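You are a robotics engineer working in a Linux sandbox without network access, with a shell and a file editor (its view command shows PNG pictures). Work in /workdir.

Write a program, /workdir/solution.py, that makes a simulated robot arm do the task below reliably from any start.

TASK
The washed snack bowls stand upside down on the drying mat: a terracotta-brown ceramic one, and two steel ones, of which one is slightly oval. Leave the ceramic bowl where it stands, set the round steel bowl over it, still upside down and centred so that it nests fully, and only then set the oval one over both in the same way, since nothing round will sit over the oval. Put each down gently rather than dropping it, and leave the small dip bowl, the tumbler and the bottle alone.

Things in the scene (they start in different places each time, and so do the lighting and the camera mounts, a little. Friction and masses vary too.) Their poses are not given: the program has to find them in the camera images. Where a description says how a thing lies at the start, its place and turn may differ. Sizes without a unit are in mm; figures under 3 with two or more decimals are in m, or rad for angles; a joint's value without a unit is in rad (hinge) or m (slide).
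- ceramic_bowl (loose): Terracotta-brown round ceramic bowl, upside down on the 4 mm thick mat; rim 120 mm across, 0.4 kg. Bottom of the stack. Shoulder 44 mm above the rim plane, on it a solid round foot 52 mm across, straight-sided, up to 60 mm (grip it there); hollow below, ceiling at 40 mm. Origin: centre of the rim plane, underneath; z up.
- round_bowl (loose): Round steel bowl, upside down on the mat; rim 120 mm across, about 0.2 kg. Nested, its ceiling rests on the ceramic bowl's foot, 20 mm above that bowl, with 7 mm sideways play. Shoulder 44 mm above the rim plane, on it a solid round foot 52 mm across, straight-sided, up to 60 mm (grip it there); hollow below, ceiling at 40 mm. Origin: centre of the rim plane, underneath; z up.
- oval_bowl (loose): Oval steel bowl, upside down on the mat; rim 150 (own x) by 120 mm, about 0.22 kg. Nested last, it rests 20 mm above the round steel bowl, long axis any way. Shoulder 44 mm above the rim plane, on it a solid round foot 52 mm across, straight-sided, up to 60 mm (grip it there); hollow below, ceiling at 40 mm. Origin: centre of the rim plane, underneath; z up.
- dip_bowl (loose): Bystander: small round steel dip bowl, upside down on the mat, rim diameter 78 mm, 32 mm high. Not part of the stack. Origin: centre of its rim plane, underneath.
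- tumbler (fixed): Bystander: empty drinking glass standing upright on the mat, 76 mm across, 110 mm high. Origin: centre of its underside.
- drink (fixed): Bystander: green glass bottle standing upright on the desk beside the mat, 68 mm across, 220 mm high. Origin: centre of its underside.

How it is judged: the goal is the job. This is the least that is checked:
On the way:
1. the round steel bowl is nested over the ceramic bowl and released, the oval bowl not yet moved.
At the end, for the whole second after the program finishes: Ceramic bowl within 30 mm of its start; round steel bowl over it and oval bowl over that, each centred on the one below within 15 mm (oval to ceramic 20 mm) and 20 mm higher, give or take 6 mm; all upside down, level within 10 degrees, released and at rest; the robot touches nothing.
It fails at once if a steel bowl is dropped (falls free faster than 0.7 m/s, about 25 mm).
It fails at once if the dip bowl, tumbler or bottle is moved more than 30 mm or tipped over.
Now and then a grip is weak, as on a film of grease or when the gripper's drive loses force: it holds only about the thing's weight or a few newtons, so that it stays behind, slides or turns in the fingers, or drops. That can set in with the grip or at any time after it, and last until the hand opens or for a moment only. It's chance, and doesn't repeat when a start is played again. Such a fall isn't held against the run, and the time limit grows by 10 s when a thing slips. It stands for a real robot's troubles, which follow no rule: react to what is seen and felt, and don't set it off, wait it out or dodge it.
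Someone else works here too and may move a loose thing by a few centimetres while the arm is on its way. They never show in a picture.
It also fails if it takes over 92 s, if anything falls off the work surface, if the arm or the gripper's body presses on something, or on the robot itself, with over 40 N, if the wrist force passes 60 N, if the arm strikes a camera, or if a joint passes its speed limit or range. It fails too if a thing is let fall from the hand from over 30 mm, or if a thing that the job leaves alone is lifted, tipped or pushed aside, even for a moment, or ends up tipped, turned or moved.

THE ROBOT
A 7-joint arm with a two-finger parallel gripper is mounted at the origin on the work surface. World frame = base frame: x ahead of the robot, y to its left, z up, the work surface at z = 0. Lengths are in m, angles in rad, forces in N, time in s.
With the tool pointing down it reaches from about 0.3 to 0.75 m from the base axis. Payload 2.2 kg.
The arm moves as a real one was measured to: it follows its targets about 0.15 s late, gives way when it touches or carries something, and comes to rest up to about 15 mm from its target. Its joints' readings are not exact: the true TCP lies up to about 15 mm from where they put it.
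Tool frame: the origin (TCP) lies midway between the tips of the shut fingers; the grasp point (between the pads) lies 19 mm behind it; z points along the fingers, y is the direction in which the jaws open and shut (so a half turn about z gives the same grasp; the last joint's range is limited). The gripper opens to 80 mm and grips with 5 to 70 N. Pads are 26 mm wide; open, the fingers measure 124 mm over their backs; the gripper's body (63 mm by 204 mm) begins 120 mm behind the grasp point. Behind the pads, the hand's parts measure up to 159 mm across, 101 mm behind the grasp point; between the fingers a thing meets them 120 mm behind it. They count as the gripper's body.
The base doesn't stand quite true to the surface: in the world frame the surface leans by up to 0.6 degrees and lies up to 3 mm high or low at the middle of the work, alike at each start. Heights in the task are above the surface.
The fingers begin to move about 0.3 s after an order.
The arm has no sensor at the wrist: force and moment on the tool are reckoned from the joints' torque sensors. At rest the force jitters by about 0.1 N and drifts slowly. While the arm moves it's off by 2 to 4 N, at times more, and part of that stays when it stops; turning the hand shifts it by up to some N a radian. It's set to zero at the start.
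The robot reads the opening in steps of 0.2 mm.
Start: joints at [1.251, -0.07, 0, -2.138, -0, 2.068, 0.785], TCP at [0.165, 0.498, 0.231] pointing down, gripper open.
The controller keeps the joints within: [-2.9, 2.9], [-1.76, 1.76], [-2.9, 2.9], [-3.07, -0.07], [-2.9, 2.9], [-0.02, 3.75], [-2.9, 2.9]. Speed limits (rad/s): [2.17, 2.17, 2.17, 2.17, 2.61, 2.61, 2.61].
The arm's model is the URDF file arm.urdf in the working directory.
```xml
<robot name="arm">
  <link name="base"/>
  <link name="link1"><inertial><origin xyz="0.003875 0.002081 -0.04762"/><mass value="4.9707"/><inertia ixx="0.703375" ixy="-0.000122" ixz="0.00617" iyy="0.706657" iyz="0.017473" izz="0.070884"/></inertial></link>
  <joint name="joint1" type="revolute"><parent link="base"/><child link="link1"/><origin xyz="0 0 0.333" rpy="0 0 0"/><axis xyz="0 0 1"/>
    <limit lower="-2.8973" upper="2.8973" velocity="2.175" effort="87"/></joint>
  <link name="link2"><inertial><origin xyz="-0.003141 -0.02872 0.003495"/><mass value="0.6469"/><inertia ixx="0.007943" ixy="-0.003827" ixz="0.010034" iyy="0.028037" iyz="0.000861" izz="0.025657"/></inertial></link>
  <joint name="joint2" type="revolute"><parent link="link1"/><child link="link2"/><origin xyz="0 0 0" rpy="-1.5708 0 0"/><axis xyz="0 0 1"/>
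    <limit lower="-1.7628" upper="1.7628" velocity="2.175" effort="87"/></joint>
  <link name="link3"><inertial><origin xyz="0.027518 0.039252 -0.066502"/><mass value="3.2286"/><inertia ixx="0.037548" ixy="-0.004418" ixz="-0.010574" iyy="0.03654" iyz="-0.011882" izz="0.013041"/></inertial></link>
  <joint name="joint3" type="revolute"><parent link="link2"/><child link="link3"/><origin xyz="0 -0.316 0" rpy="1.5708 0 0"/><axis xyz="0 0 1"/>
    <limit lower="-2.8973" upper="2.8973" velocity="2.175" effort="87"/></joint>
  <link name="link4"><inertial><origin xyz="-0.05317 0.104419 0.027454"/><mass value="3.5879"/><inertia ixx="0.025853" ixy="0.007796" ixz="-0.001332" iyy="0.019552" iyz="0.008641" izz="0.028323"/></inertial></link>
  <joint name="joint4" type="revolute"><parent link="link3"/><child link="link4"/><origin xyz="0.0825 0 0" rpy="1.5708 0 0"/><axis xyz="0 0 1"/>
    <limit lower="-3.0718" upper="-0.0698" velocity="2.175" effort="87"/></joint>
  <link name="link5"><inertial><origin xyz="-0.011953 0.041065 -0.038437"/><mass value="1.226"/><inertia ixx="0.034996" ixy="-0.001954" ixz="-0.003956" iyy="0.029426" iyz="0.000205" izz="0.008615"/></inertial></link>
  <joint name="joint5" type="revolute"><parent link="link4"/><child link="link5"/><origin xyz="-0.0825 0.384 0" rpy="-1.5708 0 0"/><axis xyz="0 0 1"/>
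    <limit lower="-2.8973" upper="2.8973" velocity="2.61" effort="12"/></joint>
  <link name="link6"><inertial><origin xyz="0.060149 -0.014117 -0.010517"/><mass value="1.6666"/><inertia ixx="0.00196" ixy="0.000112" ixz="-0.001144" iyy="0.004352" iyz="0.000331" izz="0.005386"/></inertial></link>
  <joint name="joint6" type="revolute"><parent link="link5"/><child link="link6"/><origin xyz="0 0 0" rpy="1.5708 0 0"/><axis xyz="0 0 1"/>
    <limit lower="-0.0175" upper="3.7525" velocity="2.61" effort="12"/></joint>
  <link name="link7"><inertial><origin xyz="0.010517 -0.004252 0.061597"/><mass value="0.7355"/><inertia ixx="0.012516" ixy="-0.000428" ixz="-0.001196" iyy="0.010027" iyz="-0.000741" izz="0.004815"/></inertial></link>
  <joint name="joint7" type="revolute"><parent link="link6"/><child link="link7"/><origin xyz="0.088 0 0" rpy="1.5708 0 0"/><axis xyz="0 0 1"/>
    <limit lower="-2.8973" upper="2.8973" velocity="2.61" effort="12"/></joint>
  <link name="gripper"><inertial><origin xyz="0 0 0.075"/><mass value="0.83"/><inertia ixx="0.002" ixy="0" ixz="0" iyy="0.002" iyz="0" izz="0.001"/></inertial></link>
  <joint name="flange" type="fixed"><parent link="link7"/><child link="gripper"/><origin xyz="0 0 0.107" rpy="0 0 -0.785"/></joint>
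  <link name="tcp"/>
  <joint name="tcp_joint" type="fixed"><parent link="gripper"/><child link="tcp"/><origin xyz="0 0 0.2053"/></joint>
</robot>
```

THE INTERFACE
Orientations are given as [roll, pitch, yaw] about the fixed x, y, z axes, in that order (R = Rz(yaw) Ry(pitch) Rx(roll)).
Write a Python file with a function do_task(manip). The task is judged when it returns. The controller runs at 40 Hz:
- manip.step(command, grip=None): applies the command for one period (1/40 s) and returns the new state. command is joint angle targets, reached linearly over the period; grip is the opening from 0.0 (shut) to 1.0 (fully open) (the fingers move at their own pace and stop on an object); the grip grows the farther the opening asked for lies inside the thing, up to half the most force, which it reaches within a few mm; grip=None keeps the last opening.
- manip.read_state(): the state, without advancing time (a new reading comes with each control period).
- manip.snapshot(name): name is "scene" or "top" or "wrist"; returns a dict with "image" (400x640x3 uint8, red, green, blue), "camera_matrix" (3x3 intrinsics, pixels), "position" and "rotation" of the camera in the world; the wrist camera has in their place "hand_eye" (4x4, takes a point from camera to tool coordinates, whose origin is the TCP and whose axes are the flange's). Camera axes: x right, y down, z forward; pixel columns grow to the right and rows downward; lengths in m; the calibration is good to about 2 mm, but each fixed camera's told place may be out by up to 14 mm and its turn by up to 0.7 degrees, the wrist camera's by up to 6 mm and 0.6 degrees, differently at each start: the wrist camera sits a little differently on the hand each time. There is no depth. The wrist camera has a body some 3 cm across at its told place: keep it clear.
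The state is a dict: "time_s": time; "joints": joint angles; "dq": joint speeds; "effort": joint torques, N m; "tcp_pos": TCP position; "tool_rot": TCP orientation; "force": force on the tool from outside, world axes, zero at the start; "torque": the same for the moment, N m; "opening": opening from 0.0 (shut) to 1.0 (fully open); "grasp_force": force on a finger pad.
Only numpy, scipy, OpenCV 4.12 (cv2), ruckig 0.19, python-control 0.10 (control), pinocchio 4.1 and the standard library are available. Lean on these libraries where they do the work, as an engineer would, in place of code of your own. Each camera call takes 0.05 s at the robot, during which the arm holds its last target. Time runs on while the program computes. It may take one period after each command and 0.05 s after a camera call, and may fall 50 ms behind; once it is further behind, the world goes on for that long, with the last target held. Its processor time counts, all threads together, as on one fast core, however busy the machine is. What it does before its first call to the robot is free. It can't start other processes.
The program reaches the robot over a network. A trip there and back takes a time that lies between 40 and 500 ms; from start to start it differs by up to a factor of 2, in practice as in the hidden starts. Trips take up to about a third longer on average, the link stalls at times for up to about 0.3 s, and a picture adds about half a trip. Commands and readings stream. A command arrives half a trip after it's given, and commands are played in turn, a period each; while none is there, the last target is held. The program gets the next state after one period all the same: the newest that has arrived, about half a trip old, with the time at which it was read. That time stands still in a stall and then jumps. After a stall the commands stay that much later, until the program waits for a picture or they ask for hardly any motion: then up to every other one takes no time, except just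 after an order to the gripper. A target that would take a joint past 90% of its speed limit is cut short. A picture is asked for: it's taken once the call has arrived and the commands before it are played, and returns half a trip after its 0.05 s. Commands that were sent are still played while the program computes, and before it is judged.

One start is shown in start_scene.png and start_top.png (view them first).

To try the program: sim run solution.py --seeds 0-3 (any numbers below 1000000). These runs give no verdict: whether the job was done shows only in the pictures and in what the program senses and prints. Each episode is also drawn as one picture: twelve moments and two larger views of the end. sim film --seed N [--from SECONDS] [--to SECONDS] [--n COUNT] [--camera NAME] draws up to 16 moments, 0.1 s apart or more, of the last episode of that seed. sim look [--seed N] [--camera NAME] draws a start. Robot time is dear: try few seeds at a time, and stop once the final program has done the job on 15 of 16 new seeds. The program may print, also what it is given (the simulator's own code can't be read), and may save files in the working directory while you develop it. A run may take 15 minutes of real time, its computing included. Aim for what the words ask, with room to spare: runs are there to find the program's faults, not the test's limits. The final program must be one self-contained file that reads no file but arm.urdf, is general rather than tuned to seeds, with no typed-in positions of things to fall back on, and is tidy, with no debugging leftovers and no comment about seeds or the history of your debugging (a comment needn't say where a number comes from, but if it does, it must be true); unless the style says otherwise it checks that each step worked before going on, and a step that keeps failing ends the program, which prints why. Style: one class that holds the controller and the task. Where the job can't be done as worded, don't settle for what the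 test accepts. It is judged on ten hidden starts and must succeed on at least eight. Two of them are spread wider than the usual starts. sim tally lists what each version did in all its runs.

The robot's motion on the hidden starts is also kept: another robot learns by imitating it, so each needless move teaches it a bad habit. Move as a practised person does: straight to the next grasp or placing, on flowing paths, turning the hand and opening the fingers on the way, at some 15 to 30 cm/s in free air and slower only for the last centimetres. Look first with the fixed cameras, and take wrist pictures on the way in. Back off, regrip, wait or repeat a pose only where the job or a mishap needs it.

View /workdir/start_scene.png

View /workdir/start_top.png

```bash
cd /workdir; ls -la; sim --help; sim run --help; sim look --help; sim film --help; nproc; python3 -c "import cv2,scipy,pinocchio,ruckig;print('ok')"; python3 -c "import matplotlib"
```

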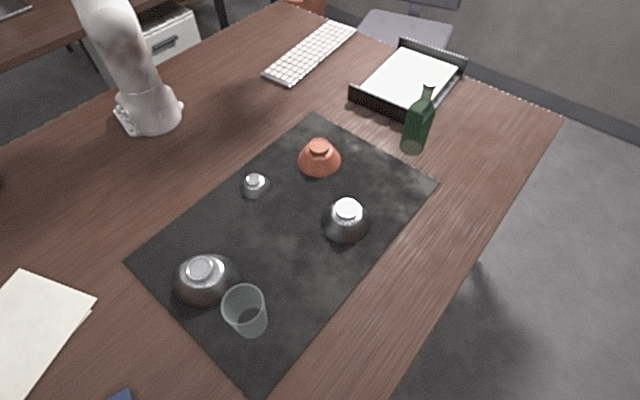

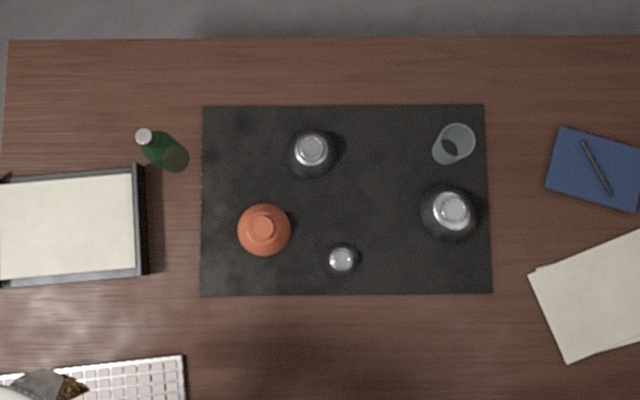

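```text
total 724
drwxr-xr-x  3 agent agent   4096 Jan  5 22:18 .
drwxr-xr-x 23 root  root    4096 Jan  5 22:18 ..
-rw-r--r--  1 agent agent   3568 Jan  1  1970 arm.urdf
drwxr-xr-x  2 agent agent   4096 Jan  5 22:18 pics
-rw-r--r--  1 agent agent 373971 Jan  1  1970 start_scene.png
-rw-r--r--  1 agent agent 345074 Jan  1  1970 start_top.png
usage: sim [-h] {run,look,film,tally} ...

positional arguments:
  {run,look,film,tally}

options:
  -h, --help            show this help message and exit
usage: sim run [-h] [--seeds SEEDS] [--film] program

positional arguments:
  program

options:
  -h, --help     show this help message and exit
  --seeds SEEDS
  --film
usage: sim look [-h] [--seed SEED] [--camera CAMERA]

options:
  -h, --help       show this help message and exit
  --seed SEED
  --camera CAMERA
usage: sim film [-h] [--seed SEED] [--from START] [--to STOP] [--n N]
                [--camera CAMERA]

options:
  -h, --help       show this help message and exit
  --seed SEED
  --from START
  --to STOP
  --n N
  --camera CAMERA
4
ok
```

```bash
cd /workdir; for s in 1 2 3; do sim look --seed $s; done; sim look --seed 1 --camera wrist; ls pics; sim tally
```

```text
picture: /workdir/pics/look_1.png
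picture: /workdir/pics/look_2.png
picture: /workdir/pics/look_3.png
picture: /workdir/pics/look_4.png
look_1.png
look_2.png
look_3.png
look_4.png
no runs yet
```

View /workdir/pics/look_1.png

View /workdir/pics/look_2.png

View /workdir/pics/look_4.png

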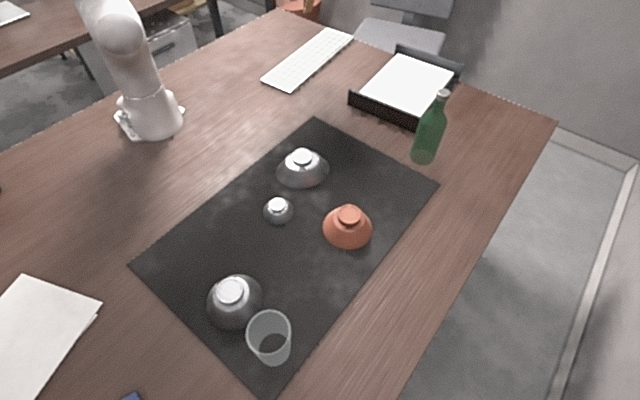

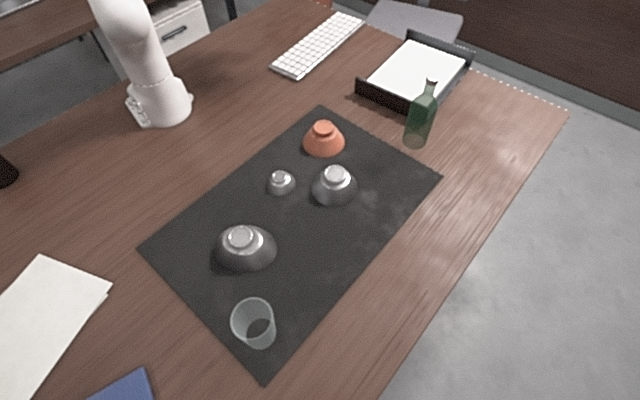

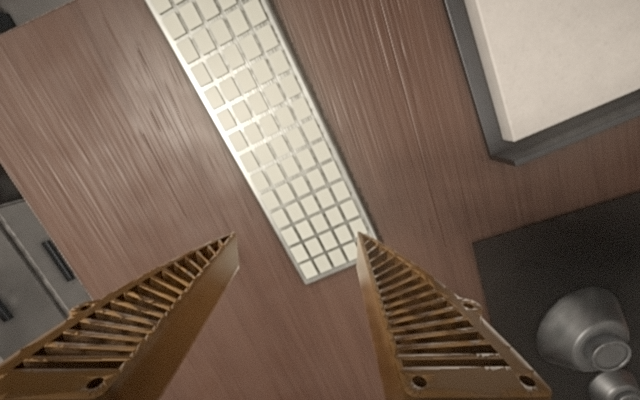

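```bash
cd /workdir; mkdir -p dev data; cat > dev/cap.py <<'E'
import pickle,time,numpy as np,glob
def do_task(m):
    np.set_printoptions(precision=4,suppress=True)
    s=m.read_state(); d={'state':s}
    ts=[s['time_s']]
    for n in ('top','scene','wrist'):
        d[n]=m.snapshot(n); ts.append(m.read_state()['time_s'])
        print(n,{k:np.array(v).round(4).tolist() for k,v in d[n].items() if k!='image'})
    print(s,ts)
    tag='%08d'%(int(d['top']['image'].sum())%10**8)
    print(tag)
    pickle.dump(d,open('data/cap_%s.pkl'%tag,'wb'))
E
time sim run dev/cap.py --seeds 0-5; ls data pics
```

```text
seed 0: ran (2.12 s)
  peaks (forces smoothed over 0.04 s; joint_speed as a share of its limit): {'wrist_N': 0.04, 'joint_speed': 0.0}
  printed:
    top {'camera_matrix': [[517.3126, 0.0, 321.7511], [0.0, 517.3126, 201.2646], [0.0, 0.0, 1.0]], 'position': [0.414, 0.0559, 1.1714], 'rotation': [-2.998, 0.0011, -1.5838]}
    scene {'camera_matrix': [[350.7186, 0.0, 316.9231], [0.0, 350.7186, 193.8947], [0.0, 0.0, 1.0]], 'position': [0.8939, -0.3256, 0.7589], 'rotation': [-2.5174, -0.0009, 0.7057]}
    wrist {'camera_matrix': [[296.2311, 0.0, 325.683], [0.0, 296.2311, 204.1863], [0.0, 0.0, 1.0]], 'hand_eye': [[0.0005, -0.9629, -0.2699, 0.0805], [1.0, 0.0001, 0.0014, 0.0153], [-0.0013, -0.2699, 0.9629, -0.1843], [0.0, 0.0, 0.0, 1.0]]}
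    {'time_s': 0.0, 'joints': array([ 1.251 , -0.0709,  0.    , -2.1401, -0.    ,  2.068 ,  0.785 ]), 'dq': array([-0.0022, -0.001 , -0.0018,  0.0001,  0.001 ,  0.0031,  0.0004]), 'effort': array([ -0.1229, -27.856 ,  -0.1608,  22.9484,   0.5628,   2.4614,
             0.0985]), 'tcp_pos': array([0.1648, 0.4977, 0.2306]), 'tool_rot': array([3.1416, 0.0012, 1.251 ]), 'force': array([0., 0., 0.]), 'torque': array([-0.0017, -0.0011, -0.0026]), 'grasp_force': 0.0, 'opening': 1.0004347826086957} [0.0, 0.1917, 0.4833, 0.7167]
    64767454
seed 1: ran (2.52 s)
  peaks (forces smoothed over 0.04 s; joint_speed as a share of its limit): {'wrist_N': 0.04, 'joint_speed': 0.0}
  printed:
    top {'camera_matrix': [[517.3126, 0.0, 321.7511], [0.0, 517.3126, 201.2646], [0.0, 0.0, 1.0]], 'position': [0.3857, 0.0692, 1.1869], 'rotation': [-2.9896, 0.0103, -1.5908]}
    scene {'camera_matrix': [[350.7186, 0.0, 316.9231], [0.0, 350.7186, 193.8947], [0.0, 0.0, 1.0]], 'position': [0.9005, -0.3468, 0.7144], 'rotation': [-2.4758, -0.0072, 0.6825]}
    wrist {'camera_matrix': [[296.2311, 0.0, 325.683], [0.0, 296.2311, 204.1863], [0.0, 0.0, 1.0]], 'hand_eye': [[0.0005, -0.9629, -0.2699, 0.0805], [1.0, 0.0001, 0.0014, 0.0153], [-0.0013, -0.2699, 0.9629, -0.1843], [0.0, 0.0, 0.0, 1.0]]}
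    {'time_s': 0.0, 'joints': array([ 1.251 , -0.0709,  0.    , -2.1401,  0.    ,  2.068 ,  0.785 ]), 'dq': array([-0.0019, -0.0002,  0.0024,  0.002 ,  0.0013,  0.0014,  0.0011]), 'effort': array([ -0.1191, -27.8277,  -0.1472,  22.9822,   0.5881,   2.4722,
             0.098 ]), 'tcp_pos': array([0.1648, 0.4977, 0.2306]), 'tool_rot': array([-3.1416,  0.0012,  1.251 ]), 'force': array([0., 0., 0.]), 'torque': array([ 0.0025, -0.0058,  0.0017]), 'grasp_force': 0.0, 'opening': 1.0004347826086957} [0.0, 0.275, 0.6833, 1.1]
    69483362
seed 2: ran (2.12 s)
  peaks (forces smoothed over 0.04 s; joint_speed as a share of its limit): {'wrist_N': 0.04, 'joint_speed': 0.0}
  printed:
    top {'camera_matrix': [[517.3126, 0.0, 321.7511], [0.0, 517.3126, 201.2646], [0.0, 0.0, 1.0]], 'position': [0.4041, 0.0818, 1.2027], 'rotation': [-2.9908, -0.0227, -1.56]}
    scene {'camera_matrix': [[350.7186, 0.0, 316.9231], [0.0, 350.7186, 193.8947], [0.0, 0.0, 1.0]], 'position': [0.91, -0.3115, 0.7358], 'rotation': [-2.5225, 0.0115, 0.7218]}
    wrist {'camera_matrix': [[296.2311, 0.0, 325.683], [0.0, 296.2311, 204.1863], [0.0, 0.0, 1.0]], 'hand_eye': [[0.0005, -0.9629, -0.2699, 0.0805], [1.0, 0.0001, 0.0014, 0.0153], [-0.0013, -0.2699, 0.9629, -0.1843], [0.0, 0.0, 0.0, 1.0]]}
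    {'time_s': 0.0, 'joints': array([ 1.251 , -0.0709,  0.    , -2.1401, -0.    ,  2.068 ,  0.785 ]), 'dq': array([ 0.0014,  0.0007,  0.0014, -0.0015,  0.001 ,  0.0003,  0.0004]), 'effort': array([ -0.1234, -27.8537,  -0.1895,  22.9481,   0.5706,   2.4633,
             0.0678]), 'tcp_pos': array([0.1648, 0.4977, 0.2306]), 'tool_rot': array([3.1416, 0.0012, 1.251 ]), 'force': array([0., 0., 0.]), 'torque': array([ 0.0006,  0.0033, -0.0018]), 'grasp_force': 0.0, 'opening': 1.0004347826086957} [0.0, 0.1917, 0.45, 0.7417]
    75116442
seed 3: ran (2.57 s)
  peaks (forces smoothed over 0.04 s; joint_speed as a share of its limit): {'wrist_N': 0.04, 'joint_speed': 0.0}
  printed:
    top {'camera_matrix': [[517.3126, 0.0, 321.7511], [0.0, 517.3126, 201.2646], [0.0, 0.0, 1.0]], 'position': [0.4172, 0.0663, 1.1996], 'rotation': [-3.0235, 0.0053, -1.5472]}
    scene {'camera_matrix': [[350.7186, 0.0, 316.9231], [0.0, 350.7186, 193.8947], [0.0, 0.0, 1.0]], 'position': [0.9125, -0.3266, 0.7385], 'rotation': [-2.5208, 0.0044, 0.7184]}
    wrist {'camera_matrix': [[296.2311, 0.0, 325.683], [0.0, 296.2311, 204.1863], [0.0, 0.0, 1.0]], 'hand_eye': [[0.0005, -0.9629, -0.2699, 0.0805], [1.0, 0.0001, 0.0014, 0.0153], [-0.0013, -0.2699, 0.9629, -0.1843], [0.0, 0.0, 0.0, 1.0]]}
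    {'time_s': 0.0, 'joints': array([ 1.251 , -0.0709, -0.    , -2.1401,  0.    ,  2.068 ,  0.785 ]), 'dq': array([ 0.0003,  0.0011, -0.0004, -0.001 , -0.0001, -0.0016,  0.0001]), 'effort': array([ -0.0946, -27.8416,  -0.1747,  22.9222,   0.5698,   2.4797,
             0.104 ]), 'tcp_pos': array([0.1648, 0.4977, 0.2306]), 'tool_rot': array([-3.1416,  0.0012,  1.251 ]), 'force': array([0., 0., 0.]), 'torque': array([-0.0017, -0.0023, -0.0036]), 'grasp_force': 0.0, 'opening': 1.0004347826086957} [0.0, 0.2917, 0.7333, 1.15]
    79148229
seed 4: ran (2.46 s)
  peaks (forces smoothed over 0.04 s; joint_speed as a share of its limit): {'wrist_N': 0.04, 'joint_speed': 0.0}
  printed:
    top {'camera_matrix': [[517.3126, 0.0, 321.7511], [0.0, 517.3126, 201.2646], [0.0, 0.0, 1.0]], 'position': [0.3899, 0.0557, 1.1844], 'rotation': [-2.9855, 0.0197, -1.563]}
    scene {'camera_matrix': [[350.7186, 0.0, 316.9231], [0.0, 350.7186, 193.8947], [0.0, 0.0, 1.0]], 'position': [0.9083, -0.304, 0.7455], 'rotation': [-2.4895, 0.0139, 0.7366]}
    wrist {'camera_matrix': [[296.2311, 0.0, 325.683], [0.0, 296.2311, 204.1863], [0.0, 0.0, 1.0]], 'hand_eye': [[0.0005, -0.9629, -0.2699, 0.0805], [1.0, 0.0001, 0.0014, 0.0153], [-0.0013, -0.2699, 0.9629, -0.1843], [0.0, 0.0, 0.0, 1.0]]}
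    {'time_s': 0.0, 'joints': array([ 1.251 , -0.0709,  0.    , -2.1401,  0.    ,  2.068 ,  0.785 ]), 'dq': array([-0.0006, -0.0011, -0.001 ,  0.0006,  0.0008, -0.0007,  0.0001]), 'effort': array([ -0.1132, -27.8766,  -0.1851,  22.9533,   0.5569,   2.5006,
             0.0609]), 'tcp_pos': array([0.1648, 0.4977, 0.2306]), 'tool_rot': array([-3.1416,  0.0012,  1.251 ]), 'force': array([0., 0., 0.]), 'torque': array([ 0.0066, -0.0048,  0.0071]), 'grasp_force': 0.0, 'opening': 1.0004347826086957} [0.0, 0.2667, 0.6583, 1.05]
    73147036
seed 5: ran (2.55 s)
  peaks (forces smoothed over 0.04 s; joint_speed as a share of its limit): {'wrist_N': 0.04, 'joint_speed': 0.0}
  printed:
    top {'camera_matrix': [[517.3126, 0.0, 321.7511], [0.0, 517.3126, 201.2646], [0.0, 0.0, 1.0]], 'position': [0.4016, 0.0778, 1.1755], 'rotation': [-3.0011, -0.0143, -1.5922]}
    scene {'camera_matrix': [[350.7186, 0.0, 316.9231], [0.0, 350.7186, 193.8947], [0.0, 0.0, 1.0]], 'position': [0.9042, -0.3334, 0.7429], 'rotation': [-2.5121, -0.0055, 0.6976]}
    wrist {'camera_matrix': [[296.2311, 0.0, 325.683], [0.0, 296.2311, 204.1863], [0.0, 0.0, 1.0]], 'hand_eye': [[0.0005, -0.9629, -0.2699, 0.0805], [1.0, 0.0001, 0.0014, 0.0153], [-0.0013, -0.2699, 0.9629, -0.1843], [0.0, 0.0, 0.0, 1.0]]}
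    {'time_s': 0.0, 'joints': array([ 1.251 , -0.0709,  0.    , -2.1401,  0.    ,  2.068 ,  0.785 ]), 'dq': array([-0.0011, -0.002 ,  0.0007,  0.0001,  0.0009, -0.003 , -0.0012]), 'effort': array([ -0.1014, -27.8835,  -0.1591,  22.9092,   0.5518,   2.4562,
             0.1101]), 'tcp_pos': array([0.1648, 0.4977, 0.2306]), 'tool_rot': array([-3.1416,  0.0012,  1.251 ]), 'force': array([0., 0., 0.]), 'torque': array([-0.0006,  0.0015,  0.0024]), 'grasp_force': 0.0, 'opening': 1.0004347826086957} [0.0, 0.275, 0.7, 1.1333]
    68809026
6 run
data:
cap_64767454.pkl
cap_68809026.pkl
cap_69483362.pkl
cap_73147036.pkl
cap_75116442.pkl
cap_79148229.pkl

pics:
look_1.png
look_2.png
look_3.png
look_4.png

real	0m5.604s
user	0m0.017s
sys	0m0.012s
```

```bash
cd /workdir/data; i=0; for t in 64767454 69483362 75116442 79148229 73147036 68809026; do mv cap_$t.pkl s$i.pkl; i=$((i+1)); done; cd ..; cat > dev/mont.py <<'E'
import pickle,cv2,numpy as np
T=[];S=[]
for i in range(6):
    d=pickle.load(open(f'data/s{i}.pkl','rb'))
    g=lambda a:cv2.resize((255*(a[...,::-1]/255.)**0.7).astype(np.uint8),None,fx=2,fy=2,interpolation=cv2.INTER_CUBIC)
    T.append(g(d['top']['image'][70:320,120:530]));S.append(g(d['scene']['image'][70:400,100:480]))
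for n,L in(('t',T),('s',S)):
    cv2.imwrite(f'pics/m_{n}.png',np.vstack([np.hstack(L[k:k+2]) for k in (0,2,4)]))
E
python3 dev/mont.py
```

View /workdir/pics/m_t.png

View /workdir/pics/m_s.png

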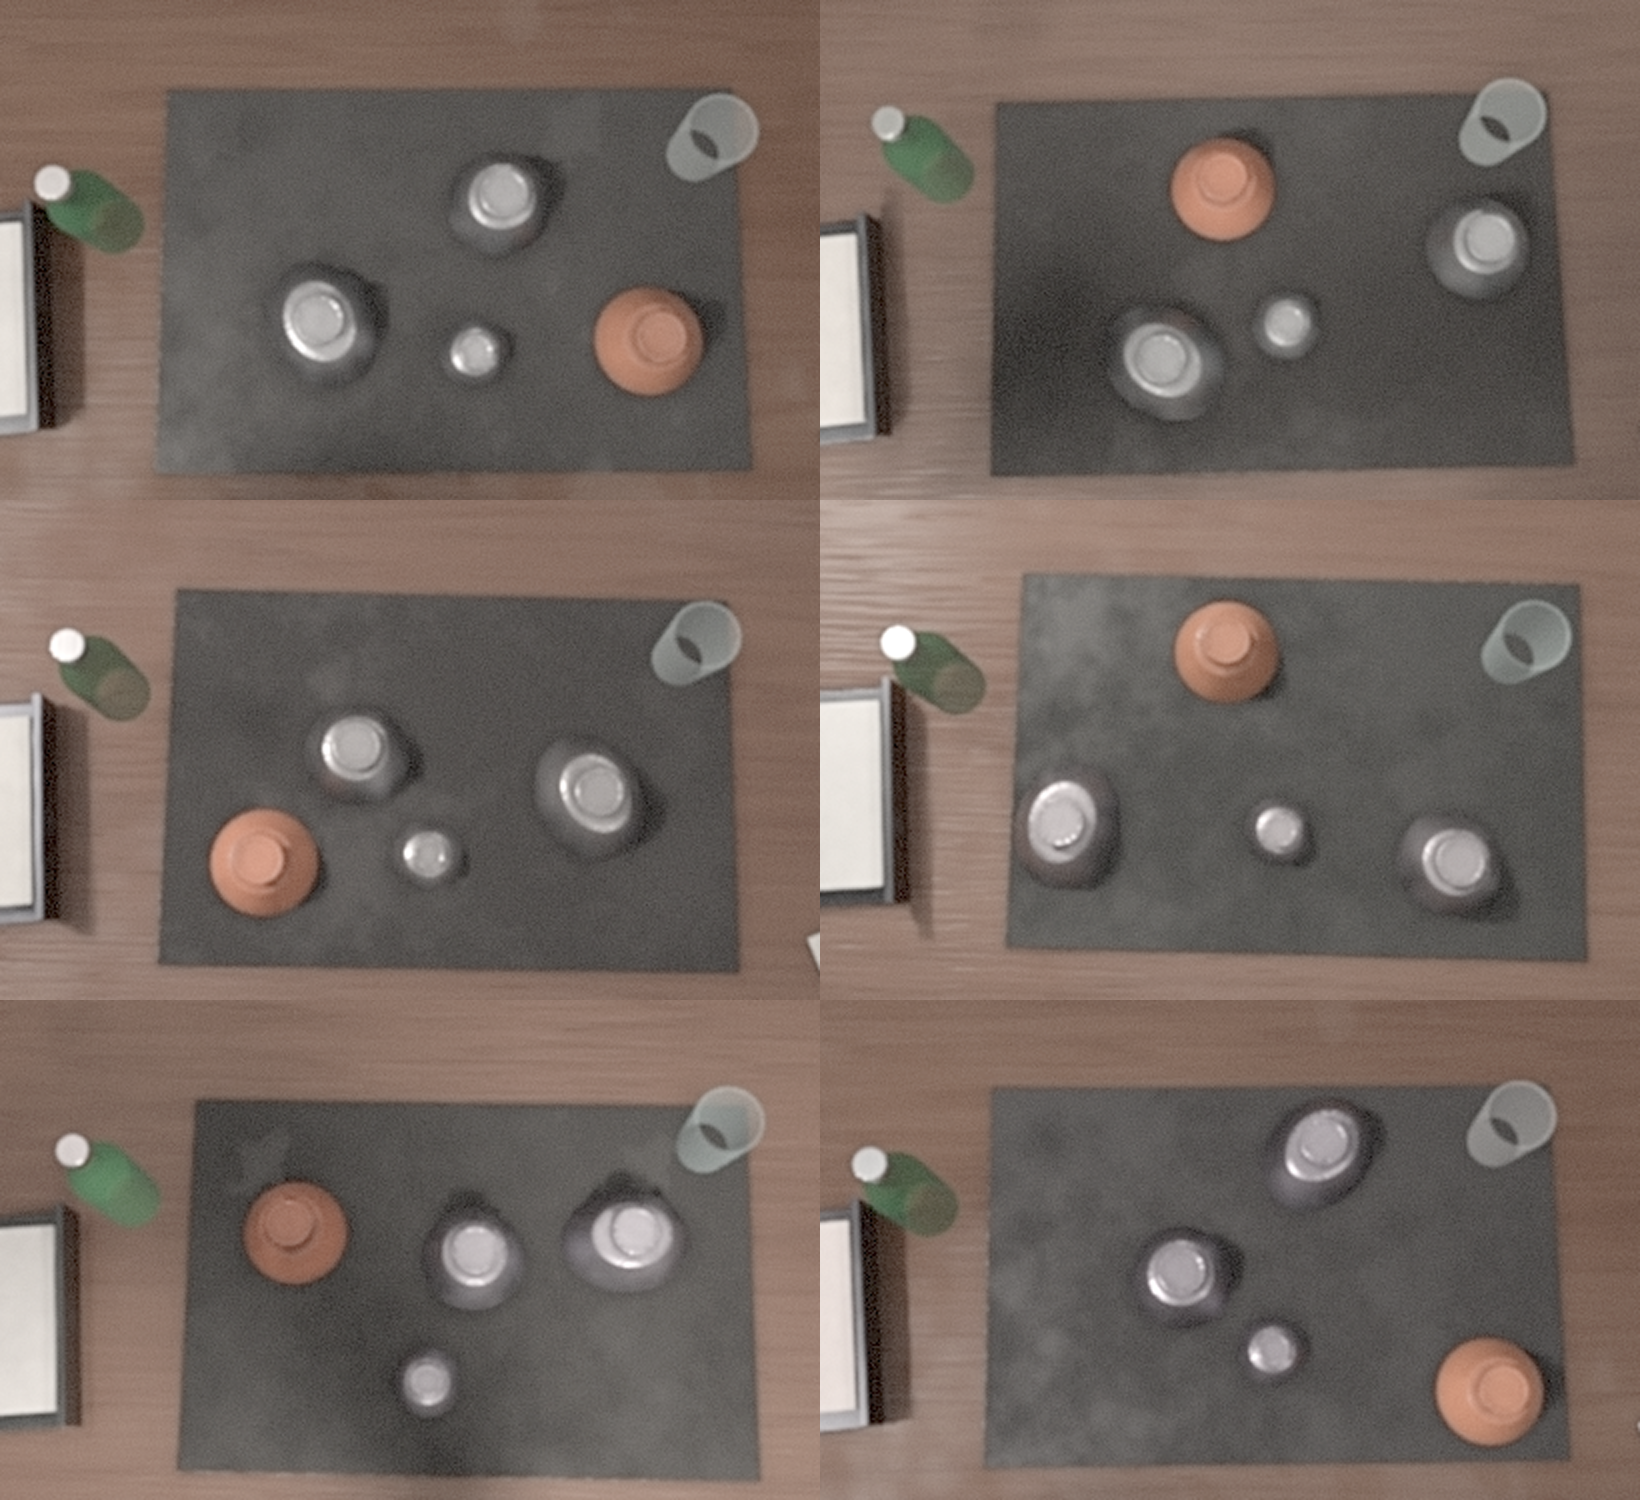

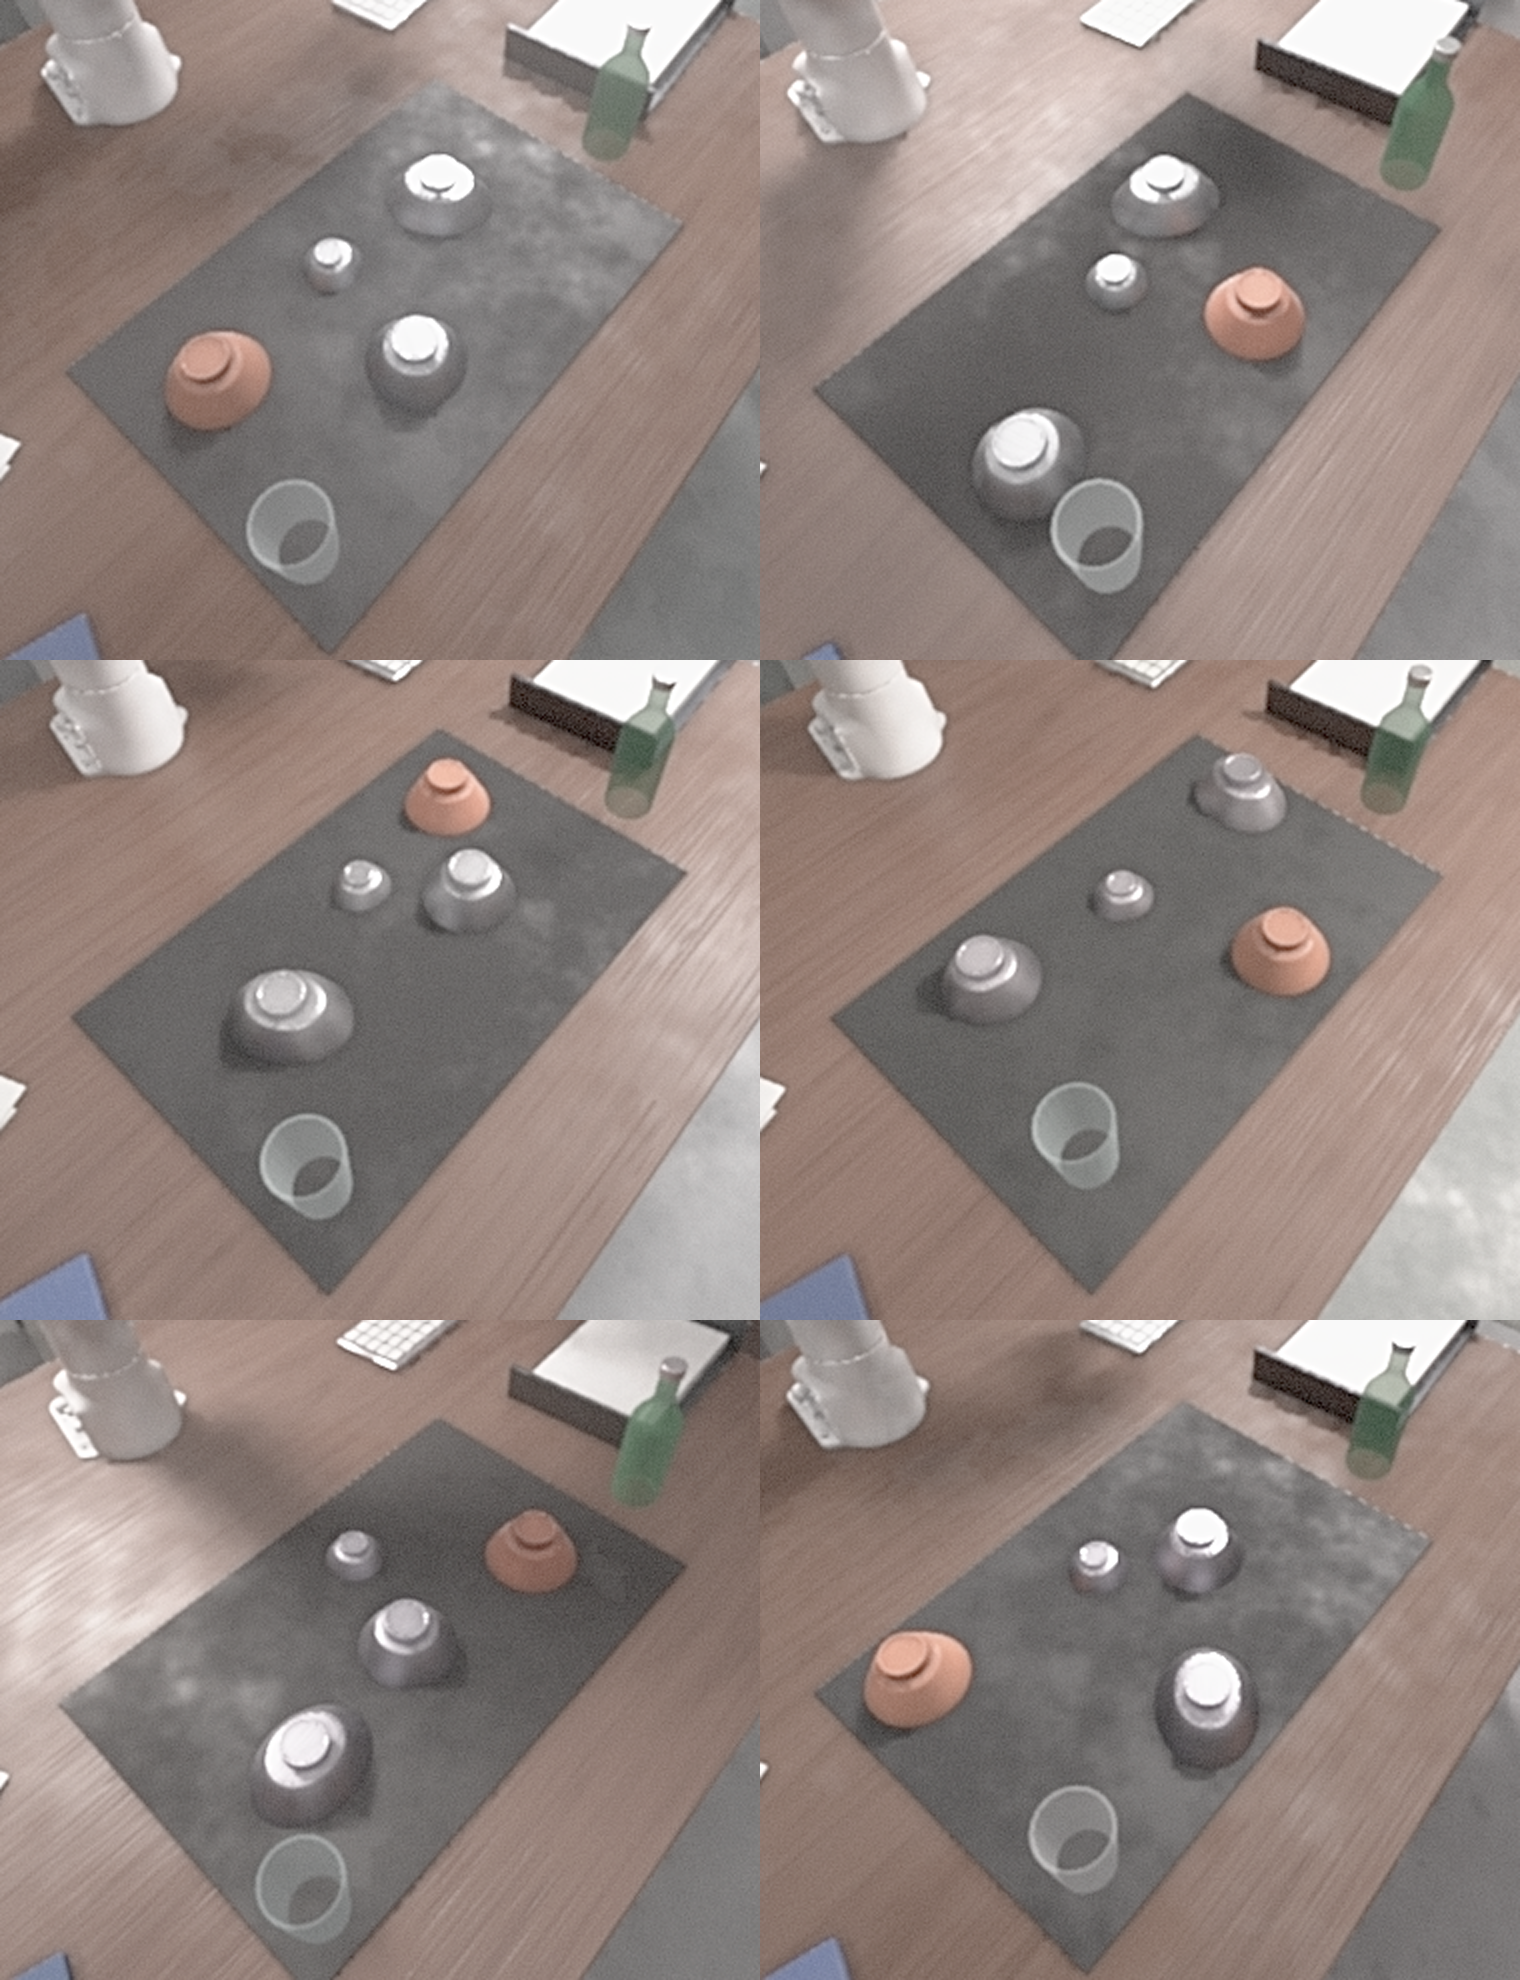

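```bash
cd /workdir; cat > dev/top.py <<'E'
import pickle,cv2,numpy as np
from scipy.spatial.transform import Rotation as Ro
def back(c,uv,z):
    R=Ro.from_euler('xyz',c['rotation']).as_matrix();p=np.array(c['position'])
    d=np.c_[uv,np.ones(len(uv))]@np.linalg.inv(c['camera_matrix']).T@R.T
    return (p+d*((z-p[2])/d[:,2:]))[:,:2]
def blobs(c,mask,z):
    out=[]
    for k in cv2.findContours(mask.astype(np.uint8),cv2.RETR_LIST,cv2.CHAIN_APPROX_NONE)[0]:
        if not 80<cv2.contourArea(k)<4000: continue
        P=back(c,k[:,0].astype(float),z)*1000
        (x,y),(a,b),an=cv2.fitEllipse(P.astype(np.float32))
        m=np.zeros(mask.shape,np.uint8);cv2.drawContours(m,[k],0,1,-1)
        out.append((round(x),round(y),round(a),round(b),round(an),np.round(cv2.mean(c['image'],m)[:3]).tolist()))
    return out
if __name__=='__main__':
  for i in range(6):
    c=pickle.load(open(f'data/s{i}.pkl','rb'))['top']
    im=cv2.GaussianBlur(c['image'],(0,0),1).astype(float);r,g,b=im.transpose(2,0,1)
    print(i)
    for n,m,z in(('steel',im.min(2)>95,.05),('cer',(r>1.55*g)&(r>80),.006),('bot',g>1.15*r,.12),('tum',(g>r+3)&(g>55)&(g<1.15*r),.06)):
        for o in blobs(c,m,z):
            if abs(o[1])<450 and 250<o[0]<800:print('  ',n,o)
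E
python3 dev/top.py
```

```text
0
   steel (478, -18, 46, 50, 36, [150.0, 146.0, 144.0])
   steel (512, 149, 72, 91, 119, [152.0, 149.0, 147.0])
   steel (647, -52, 69, 72, 76, [143.0, 140.0, 138.0])
   steel (671, 444, 39, 40, 74, [185.0, 176.0, 170.0])
   steel (701, -265, 41, 67, 74, [105.0, 106.0, 102.0])
   steel (723, -301, 68, 75, 66, [112.0, 107.0, 102.0])
   cer (489, -222, 61, 64, 158, [157.0, 102.0, 81.0])
   cer (498, -234, 55, 66, 109, [148.0, 97.0, 78.0])
   cer (491, -219, 101, 106, 114, [141.0, 91.0, 71.0])
   bot (628, 387, 57, 71, 49, [48.0, 66.0, 45.0])
   tum (623, 376, 34, 60, 61, [56.0, 62.0, 44.0])
1
   steel (452, 147, 71, 89, 145, [136.0, 134.0, 131.0])
   steel (490, 11, 45, 51, 61, [142.0, 140.0, 137.0])
   steel (577, -212, 66, 71, 51, [137.0, 135.0, 132.0])
   steel (708, -233, 25, 48, 136, [74.0, 73.0, 70.0])
   steel (717, -241, 74, 111, 48, [107.0, 107.0, 102.0])
   cer (656, 76, 104, 108, 11, [158.0, 99.0, 78.0])
   bot (670, 395, 60, 89, 126, [58.0, 78.0, 55.0])
   tum (688, 414, 64, 118, 136, [61.0, 68.0, 51.0])
2
   steel (477, 32, 48, 50, 158, [146.0, 140.0, 138.0])
   steel (473, 232, 53, 78, 165, [193.0, 126.0, 103.0])
   steel (549, -155, 71, 90, 111, [139.0, 133.0, 131.0])
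   steel (595, 116, 70, 72, 75, [149.0, 144.0, 141.0])
   steel (711, 444, 41, 43, 66, [214.0, 205.0, 200.0])
   steel (721, -308, 32, 74, 64, [113.0, 110.0, 106.0])
   steel (722, -249, 25, 74, 63, [107.0, 108.0, 105.0])
   cer (473, 229, 53, 73, 166, [190.0, 125.0, 102.0])
   cer (468, 214, 110, 110, 74, [155.0, 98.0, 77.0])
   tum (669, 422, 26, 41, 147, [61.0, 68.0, 50.0])
3
   steel (451, -179, 68, 72, 8, [145.0, 138.0, 138.0])
   steel (482, 15, 46, 49, 155, [156.0, 148.0, 148.0])
   steel (485, 256, 73, 92, 79, [164.0, 156.0, 155.0])
   steel (698, -291, 36, 76, 73, [110.0, 114.0, 110.0])
   steel (699, 86, 54, 64, 143, [185.0, 126.0, 102.0])
   steel (706, -239, 24, 84, 57, [108.0, 112.0, 108.0])
   cer (688, 73, 93, 99, 151, [115.0, 71.0, 53.0])
   tum (677, 404, 17, 36, 149, [60.0, 70.0, 52.0])
   tum (657, 413, 48, 68, 57, [58.0, 65.0, 48.0])
   tum (689, -232, 28, 56, 71, [104.0, 109.0, 105.0])
   tum (694, -283, 39, 67, 58, [106.0, 110.0, 106.0])
4
   steel (436, 52, 43, 47, 102, [138.0, 131.0, 133.0])
   steel (576, 0, 70, 72, 104, [156.0, 148.0, 150.0])
   steel (597, -174, 76, 91, 180, [166.0, 157.0, 160.0])
   steel (716, -279, 33, 63, 174, [85.0, 85.0, 82.0])
   steel (725, -278, 76, 112, 49, [113.0, 111.0, 107.0])
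   cer (610, 206, 109, 112, 23, [114.0, 69.0, 55.0])
   bot (640, 386, 63, 100, 141, [64.0, 89.0, 62.0])
   tum (709, -262, 53, 73, 63, [112.0, 117.0, 113.0])
5
   steel (463, 10, 45, 47, 2, [143.0, 135.0, 139.0])
   steel (549, 109, 66, 70, 96, [143.0, 135.0, 139.0])
   steel (679, 449, 38, 40, 82, [181.0, 176.0, 172.0])
   steel (689, -50, 66, 87, 59, [141.0, 132.0, 137.0])
   steel (707, -248, 42, 85, 64, [108.0, 106.0, 103.0])
   steel (719, -290, 47, 82, 89, [109.0, 105.0, 102.0])
   cer (420, -259, 41, 51, 119, [176.0, 114.0, 91.0])
   cer (416, -239, 103, 107, 92, [163.0, 103.0, 80.0])
   bot (633, 396, 49, 66, 56, [50.0, 65.0, 45.0])
```

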